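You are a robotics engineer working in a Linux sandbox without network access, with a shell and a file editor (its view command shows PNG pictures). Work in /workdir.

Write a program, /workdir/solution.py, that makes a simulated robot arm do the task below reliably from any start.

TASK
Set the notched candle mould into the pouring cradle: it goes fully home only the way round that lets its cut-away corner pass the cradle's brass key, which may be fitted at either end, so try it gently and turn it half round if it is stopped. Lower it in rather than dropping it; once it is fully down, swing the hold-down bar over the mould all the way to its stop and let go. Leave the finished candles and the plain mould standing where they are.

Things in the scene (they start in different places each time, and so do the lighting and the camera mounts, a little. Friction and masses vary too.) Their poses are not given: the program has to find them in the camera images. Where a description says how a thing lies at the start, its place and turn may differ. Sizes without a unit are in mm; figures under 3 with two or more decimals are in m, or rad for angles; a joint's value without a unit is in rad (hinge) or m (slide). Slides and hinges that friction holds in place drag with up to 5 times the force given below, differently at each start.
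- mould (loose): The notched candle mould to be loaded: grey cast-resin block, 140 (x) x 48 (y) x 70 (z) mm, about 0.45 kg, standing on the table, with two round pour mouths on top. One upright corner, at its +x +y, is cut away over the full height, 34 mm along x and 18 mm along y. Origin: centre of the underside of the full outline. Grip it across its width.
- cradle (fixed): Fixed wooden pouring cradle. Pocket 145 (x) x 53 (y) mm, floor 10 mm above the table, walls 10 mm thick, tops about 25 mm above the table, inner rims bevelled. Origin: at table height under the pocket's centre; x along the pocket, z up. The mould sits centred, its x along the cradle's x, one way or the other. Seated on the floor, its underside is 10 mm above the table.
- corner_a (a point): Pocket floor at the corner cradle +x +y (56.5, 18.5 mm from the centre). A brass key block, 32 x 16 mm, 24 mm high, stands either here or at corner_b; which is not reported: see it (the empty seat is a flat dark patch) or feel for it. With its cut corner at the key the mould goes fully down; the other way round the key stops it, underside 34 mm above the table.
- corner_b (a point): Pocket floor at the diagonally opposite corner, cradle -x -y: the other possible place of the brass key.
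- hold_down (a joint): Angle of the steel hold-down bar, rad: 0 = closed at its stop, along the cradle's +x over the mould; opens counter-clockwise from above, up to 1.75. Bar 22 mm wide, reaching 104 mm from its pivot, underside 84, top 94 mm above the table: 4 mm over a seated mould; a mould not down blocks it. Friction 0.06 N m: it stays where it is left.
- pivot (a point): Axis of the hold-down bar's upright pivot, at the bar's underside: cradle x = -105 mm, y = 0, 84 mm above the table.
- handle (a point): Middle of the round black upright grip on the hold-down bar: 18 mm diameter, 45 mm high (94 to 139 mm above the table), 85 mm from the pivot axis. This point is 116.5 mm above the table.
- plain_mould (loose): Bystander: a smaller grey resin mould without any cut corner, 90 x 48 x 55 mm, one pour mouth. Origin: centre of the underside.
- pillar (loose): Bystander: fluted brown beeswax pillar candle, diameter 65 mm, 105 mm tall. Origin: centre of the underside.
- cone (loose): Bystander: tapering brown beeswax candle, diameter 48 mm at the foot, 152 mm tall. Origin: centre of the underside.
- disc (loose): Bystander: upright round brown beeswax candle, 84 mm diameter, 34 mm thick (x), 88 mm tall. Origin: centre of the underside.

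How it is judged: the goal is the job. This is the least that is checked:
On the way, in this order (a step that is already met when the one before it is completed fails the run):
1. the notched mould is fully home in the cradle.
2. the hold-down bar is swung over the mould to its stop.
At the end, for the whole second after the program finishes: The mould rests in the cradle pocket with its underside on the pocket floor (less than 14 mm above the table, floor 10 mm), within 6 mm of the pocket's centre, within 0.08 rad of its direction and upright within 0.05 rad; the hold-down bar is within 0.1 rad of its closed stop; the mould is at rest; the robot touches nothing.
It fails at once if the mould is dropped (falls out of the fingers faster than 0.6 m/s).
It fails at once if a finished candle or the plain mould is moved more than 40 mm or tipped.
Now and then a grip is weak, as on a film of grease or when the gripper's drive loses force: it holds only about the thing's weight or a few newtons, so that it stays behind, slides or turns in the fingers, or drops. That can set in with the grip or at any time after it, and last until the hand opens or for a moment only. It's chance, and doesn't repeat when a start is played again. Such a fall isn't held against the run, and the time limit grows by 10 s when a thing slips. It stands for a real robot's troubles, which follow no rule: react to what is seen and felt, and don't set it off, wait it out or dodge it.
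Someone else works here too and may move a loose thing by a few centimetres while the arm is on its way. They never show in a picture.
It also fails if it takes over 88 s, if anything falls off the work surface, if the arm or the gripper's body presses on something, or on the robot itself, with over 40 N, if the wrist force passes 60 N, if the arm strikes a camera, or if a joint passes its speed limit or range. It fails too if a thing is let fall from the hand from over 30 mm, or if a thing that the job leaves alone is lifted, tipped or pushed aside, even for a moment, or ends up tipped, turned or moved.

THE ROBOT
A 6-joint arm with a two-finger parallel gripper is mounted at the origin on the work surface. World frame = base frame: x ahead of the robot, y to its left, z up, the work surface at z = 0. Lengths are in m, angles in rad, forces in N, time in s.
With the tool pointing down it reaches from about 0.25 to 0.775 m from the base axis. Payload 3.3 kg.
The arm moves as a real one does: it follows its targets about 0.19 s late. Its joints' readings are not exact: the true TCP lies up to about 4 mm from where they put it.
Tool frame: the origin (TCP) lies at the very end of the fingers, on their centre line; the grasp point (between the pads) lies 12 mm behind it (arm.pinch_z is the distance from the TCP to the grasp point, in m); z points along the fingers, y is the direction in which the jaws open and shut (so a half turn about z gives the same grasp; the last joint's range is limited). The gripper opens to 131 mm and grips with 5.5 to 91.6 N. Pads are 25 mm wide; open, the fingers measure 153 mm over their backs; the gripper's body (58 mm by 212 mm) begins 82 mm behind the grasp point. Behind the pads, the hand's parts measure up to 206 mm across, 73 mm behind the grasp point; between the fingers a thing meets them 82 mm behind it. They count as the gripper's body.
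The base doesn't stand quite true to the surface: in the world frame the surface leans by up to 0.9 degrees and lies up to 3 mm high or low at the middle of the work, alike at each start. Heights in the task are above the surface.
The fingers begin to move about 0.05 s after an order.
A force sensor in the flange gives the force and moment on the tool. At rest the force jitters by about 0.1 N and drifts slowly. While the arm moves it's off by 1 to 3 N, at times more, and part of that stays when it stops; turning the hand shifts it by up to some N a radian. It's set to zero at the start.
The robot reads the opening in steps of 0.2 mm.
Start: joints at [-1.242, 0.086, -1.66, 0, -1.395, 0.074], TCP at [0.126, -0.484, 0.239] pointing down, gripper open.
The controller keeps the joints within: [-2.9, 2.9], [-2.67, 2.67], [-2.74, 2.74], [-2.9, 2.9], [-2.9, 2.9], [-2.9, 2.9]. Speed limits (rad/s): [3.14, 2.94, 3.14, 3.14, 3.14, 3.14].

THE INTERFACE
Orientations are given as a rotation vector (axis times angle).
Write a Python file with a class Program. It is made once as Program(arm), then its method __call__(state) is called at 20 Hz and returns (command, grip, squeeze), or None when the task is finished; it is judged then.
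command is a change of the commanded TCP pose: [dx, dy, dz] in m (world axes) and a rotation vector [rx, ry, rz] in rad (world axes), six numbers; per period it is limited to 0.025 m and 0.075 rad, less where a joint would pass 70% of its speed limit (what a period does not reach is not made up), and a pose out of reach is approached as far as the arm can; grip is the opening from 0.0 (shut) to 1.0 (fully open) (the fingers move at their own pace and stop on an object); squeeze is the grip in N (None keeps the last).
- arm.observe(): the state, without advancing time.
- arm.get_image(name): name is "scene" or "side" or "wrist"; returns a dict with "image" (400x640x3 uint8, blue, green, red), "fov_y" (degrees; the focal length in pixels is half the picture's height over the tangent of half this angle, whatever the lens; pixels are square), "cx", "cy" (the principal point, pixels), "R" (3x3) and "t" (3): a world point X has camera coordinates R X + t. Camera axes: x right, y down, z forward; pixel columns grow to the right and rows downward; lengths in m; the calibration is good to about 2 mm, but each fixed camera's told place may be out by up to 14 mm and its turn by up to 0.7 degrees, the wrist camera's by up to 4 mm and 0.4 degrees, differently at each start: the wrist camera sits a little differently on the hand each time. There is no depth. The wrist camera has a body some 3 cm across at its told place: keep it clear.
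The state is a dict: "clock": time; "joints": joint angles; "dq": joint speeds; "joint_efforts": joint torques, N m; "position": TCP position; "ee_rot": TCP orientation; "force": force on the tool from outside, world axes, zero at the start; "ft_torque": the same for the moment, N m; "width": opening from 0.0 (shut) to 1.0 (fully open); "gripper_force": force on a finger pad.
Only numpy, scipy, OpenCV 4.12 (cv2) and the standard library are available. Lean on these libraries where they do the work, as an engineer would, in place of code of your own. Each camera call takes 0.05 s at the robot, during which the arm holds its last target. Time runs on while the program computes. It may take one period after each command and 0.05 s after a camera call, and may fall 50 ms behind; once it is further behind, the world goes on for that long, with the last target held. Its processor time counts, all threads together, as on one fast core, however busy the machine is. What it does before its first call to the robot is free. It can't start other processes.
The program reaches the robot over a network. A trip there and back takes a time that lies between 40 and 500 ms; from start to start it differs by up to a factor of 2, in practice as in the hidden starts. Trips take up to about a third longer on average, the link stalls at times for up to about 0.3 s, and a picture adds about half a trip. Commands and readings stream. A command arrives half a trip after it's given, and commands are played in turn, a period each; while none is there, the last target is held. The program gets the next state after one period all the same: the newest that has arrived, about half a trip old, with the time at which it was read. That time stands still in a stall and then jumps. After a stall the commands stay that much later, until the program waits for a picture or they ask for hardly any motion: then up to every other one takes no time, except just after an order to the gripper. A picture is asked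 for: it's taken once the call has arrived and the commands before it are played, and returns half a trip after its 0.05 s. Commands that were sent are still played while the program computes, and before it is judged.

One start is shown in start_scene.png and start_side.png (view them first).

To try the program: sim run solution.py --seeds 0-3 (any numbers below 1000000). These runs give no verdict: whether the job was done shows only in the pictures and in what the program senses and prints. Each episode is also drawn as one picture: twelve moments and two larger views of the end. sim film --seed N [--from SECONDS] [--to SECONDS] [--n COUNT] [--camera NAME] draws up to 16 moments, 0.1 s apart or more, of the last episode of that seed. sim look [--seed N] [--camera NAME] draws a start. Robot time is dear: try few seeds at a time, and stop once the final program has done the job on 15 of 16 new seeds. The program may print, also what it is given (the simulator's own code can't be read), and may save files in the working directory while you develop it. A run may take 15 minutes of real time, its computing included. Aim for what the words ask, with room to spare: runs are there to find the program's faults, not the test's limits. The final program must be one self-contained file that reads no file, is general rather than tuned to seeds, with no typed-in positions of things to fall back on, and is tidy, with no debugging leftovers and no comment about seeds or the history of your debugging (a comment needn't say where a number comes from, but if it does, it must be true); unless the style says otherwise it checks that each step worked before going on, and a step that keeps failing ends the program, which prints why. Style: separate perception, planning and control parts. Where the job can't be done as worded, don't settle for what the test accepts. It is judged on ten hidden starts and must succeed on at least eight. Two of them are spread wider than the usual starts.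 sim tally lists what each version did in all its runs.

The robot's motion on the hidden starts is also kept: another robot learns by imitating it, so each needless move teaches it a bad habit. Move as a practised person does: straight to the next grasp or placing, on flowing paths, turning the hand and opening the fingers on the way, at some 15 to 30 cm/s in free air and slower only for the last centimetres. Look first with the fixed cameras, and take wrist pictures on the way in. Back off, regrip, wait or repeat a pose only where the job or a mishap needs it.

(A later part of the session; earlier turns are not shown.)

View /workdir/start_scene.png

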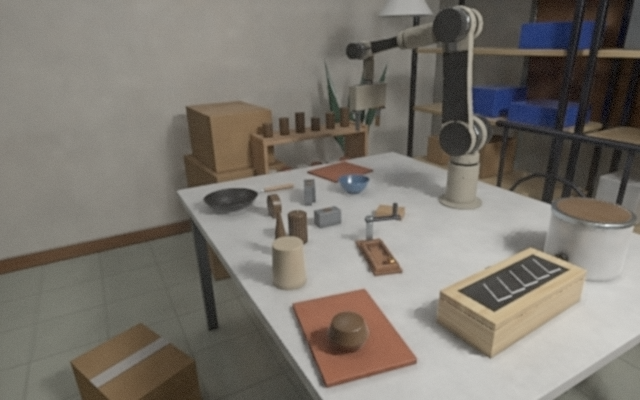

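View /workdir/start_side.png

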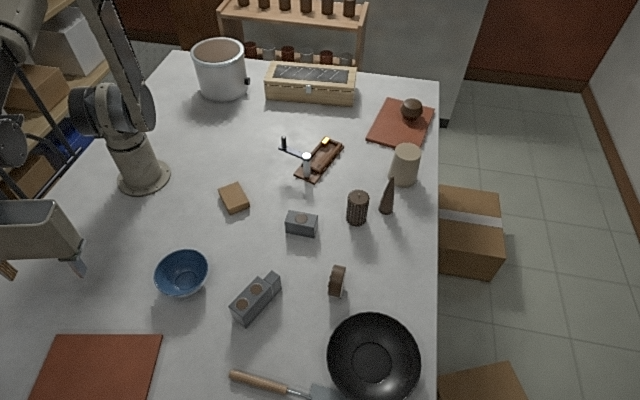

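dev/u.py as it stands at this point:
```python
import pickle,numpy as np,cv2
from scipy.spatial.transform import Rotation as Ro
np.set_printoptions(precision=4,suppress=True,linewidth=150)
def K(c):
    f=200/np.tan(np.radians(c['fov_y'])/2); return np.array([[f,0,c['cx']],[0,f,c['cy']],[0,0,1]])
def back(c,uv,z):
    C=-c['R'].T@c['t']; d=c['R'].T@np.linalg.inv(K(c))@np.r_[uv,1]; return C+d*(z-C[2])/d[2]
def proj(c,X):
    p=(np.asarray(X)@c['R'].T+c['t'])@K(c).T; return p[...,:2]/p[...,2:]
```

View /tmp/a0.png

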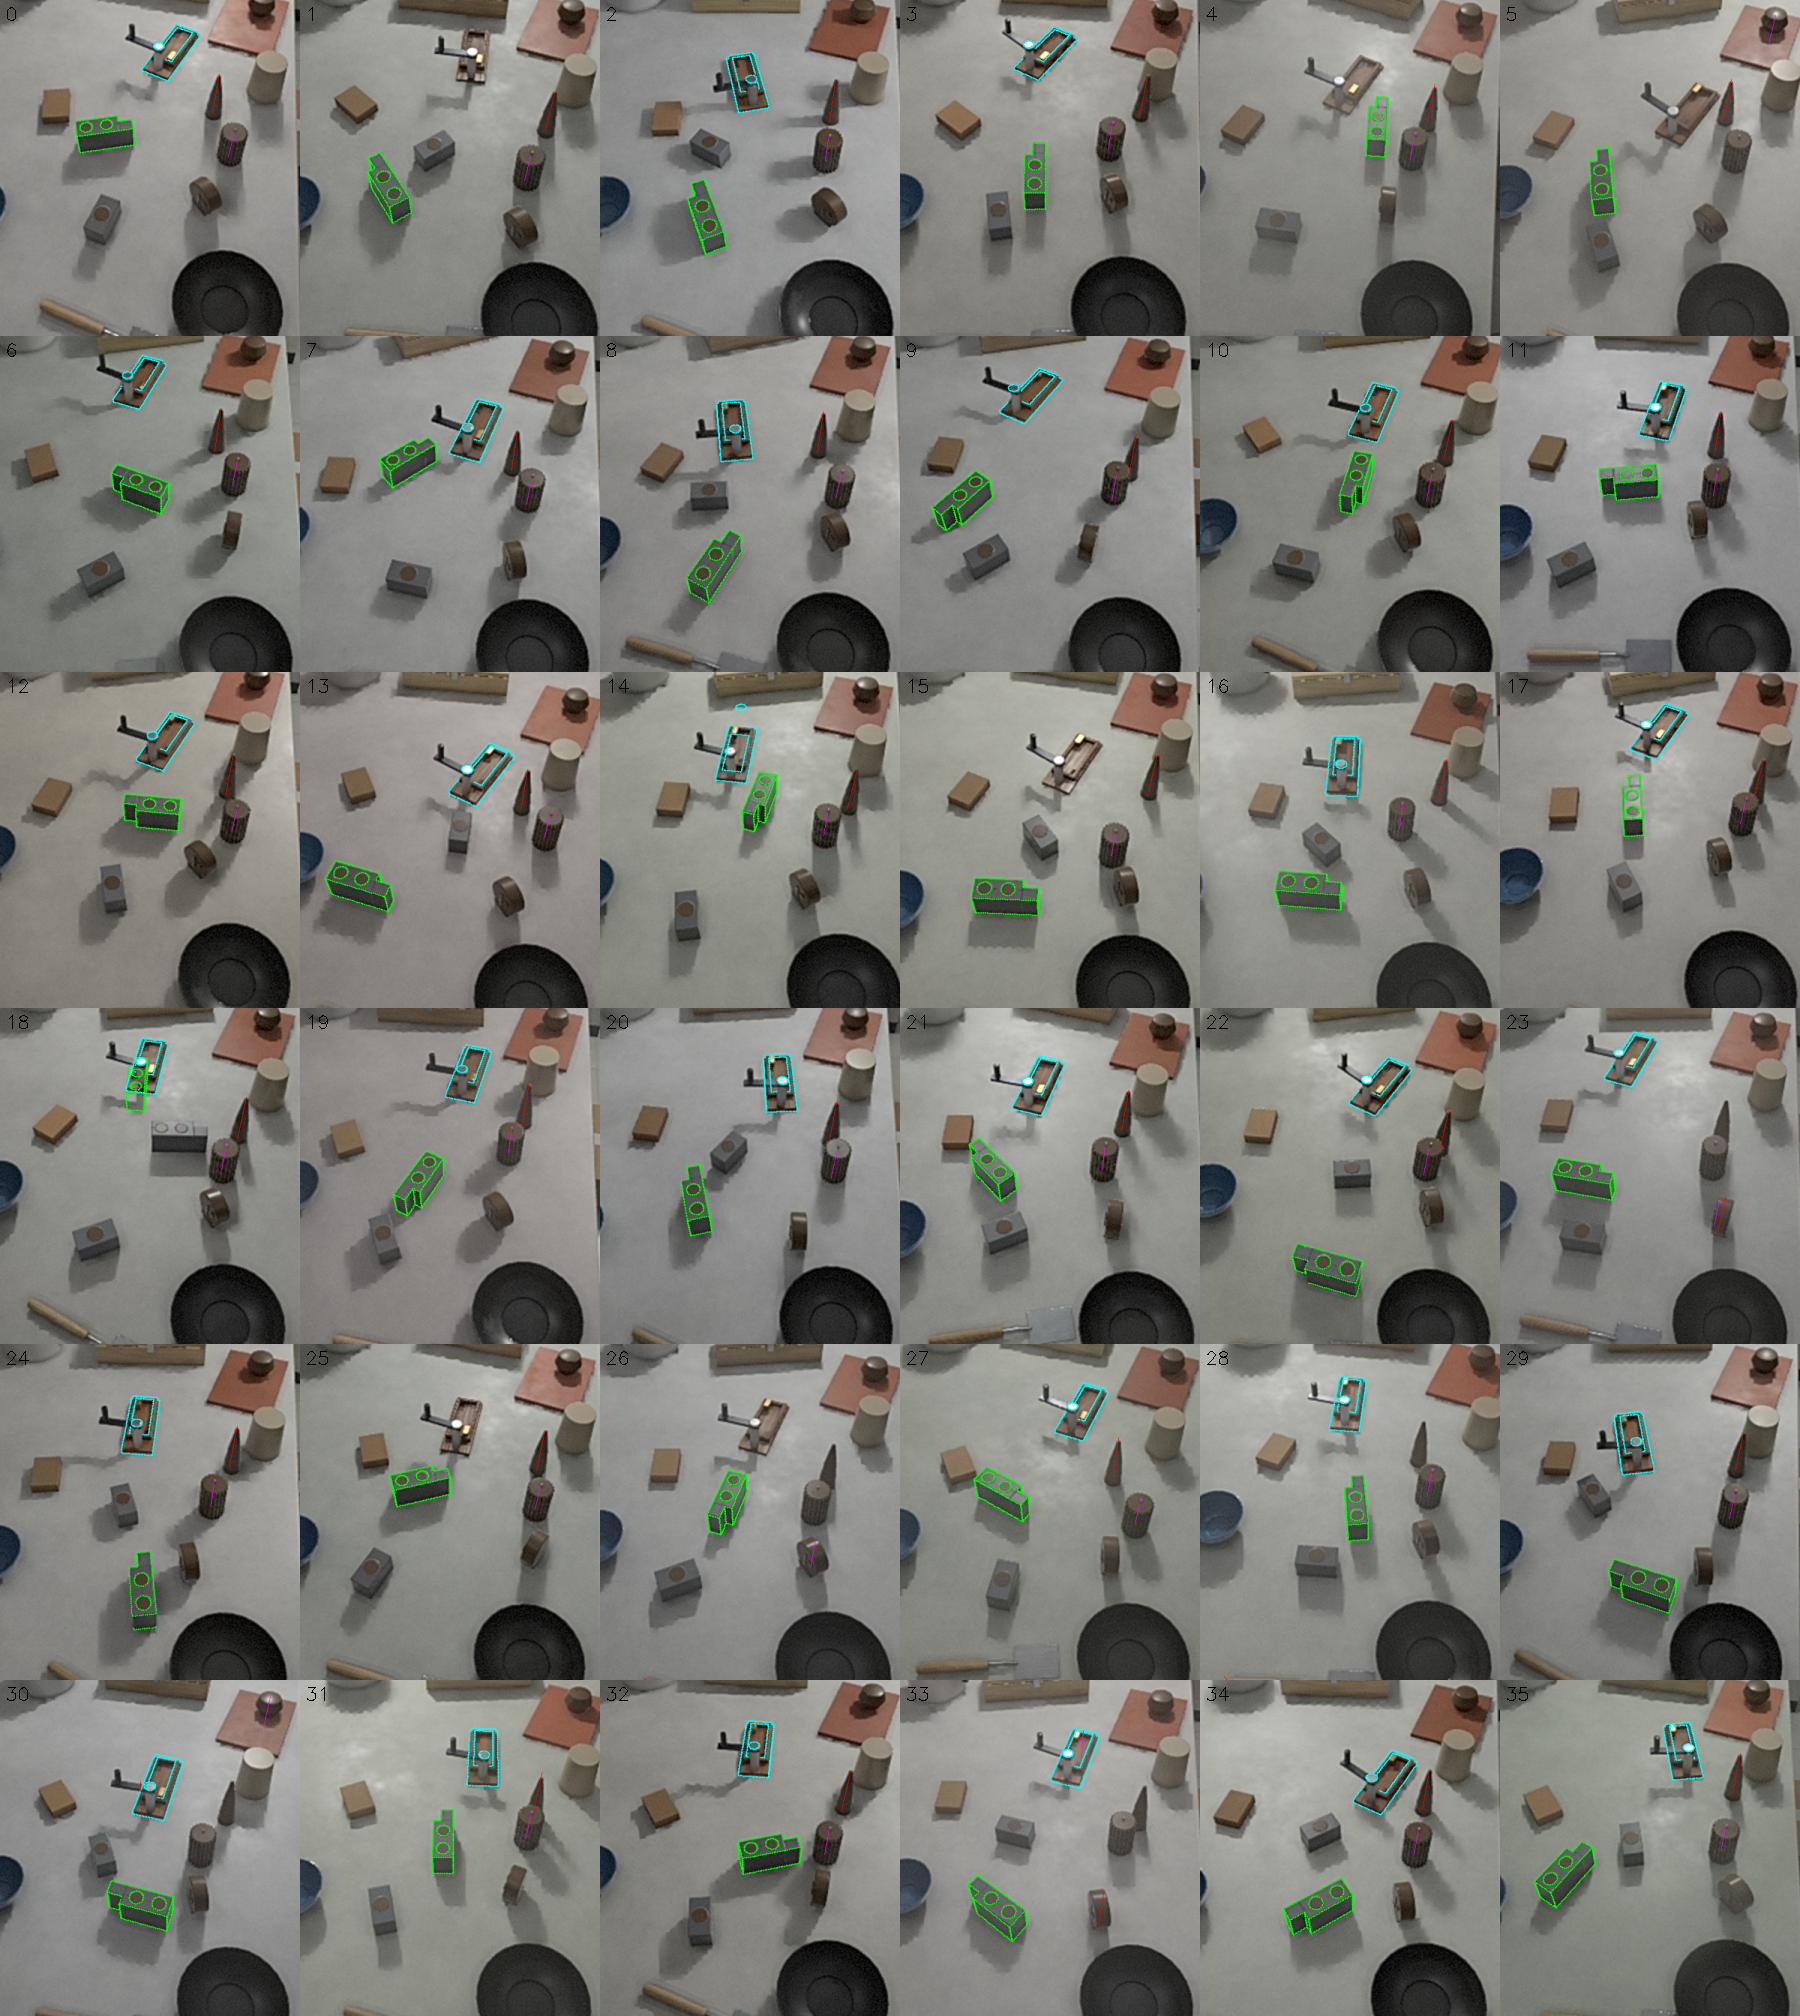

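```bash
cd /workdir; cat > /tmp/t.py <<'E'
import sys; sys.path.insert(0,'dev')
from u import *
log,pics=pickle.load(open('data/survey.pkl','rb'))
q=np.array([l['joints'] for l in log]);p=np.array([l['position'] for l in log])
r=p[:,0]*np.cos(q[:,0])+p[:,1]*np.sin(q[:,0]);print('lat',np.mean(-p[:,0]*np.sin(q[:,0])+p[:,1]*np.cos(q[:,0])))
a=q[:,1];b=q[:,1]-q[:,2];c=b-q[:,4]
w=p[:,2]+1j*r
A=np.c_[np.ones(len(a)),np.exp(1j*a),np.exp(1j*b),np.exp(1j*c)]
x=np.linalg.lstsq(A,w,rcond=None)[0];print(x,abs(x),np.std(A@x-w))
L=abs(x[1])+abs(x[2]);o=x[0]-x[3]
for z in(0.04,.1,.15,.2,.25):print(z,o.imag+np.sqrt(L*L-(z-o.real)**2))
s=pickle.load(open('data/p0.pkl','rb'))['side']
B=back(s,(200+632/3,100+226/3),0);print(B,[(z,proj(s,B+[0,0,z])*3-[600,300]) for z in(.1,.11,.12,.13)])
E
python3 /tmp/t.py
```

```text
lat -0.037203172176927986
[0.2789+0.001j 0.3918-0.j    0.4722-0.j    0.3482+0.001j] [0.2789 0.3918 0.4722 0.3482] 1.87981261873006e-05
0.04 0.8570314198351504
0.1 0.8472205583708033
0.15 0.8356726592075112
0.2 0.8209229771858138
0.25 0.8027950405195351
[0.9022 0.1899 0.    ] [(0.1, array([650.2406, 163.6041])), (0.11, array([652.1892, 156.9384])), (0.12, array([654.1622, 150.1893])), (0.13, array([656.16  , 143.3554]))]
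```

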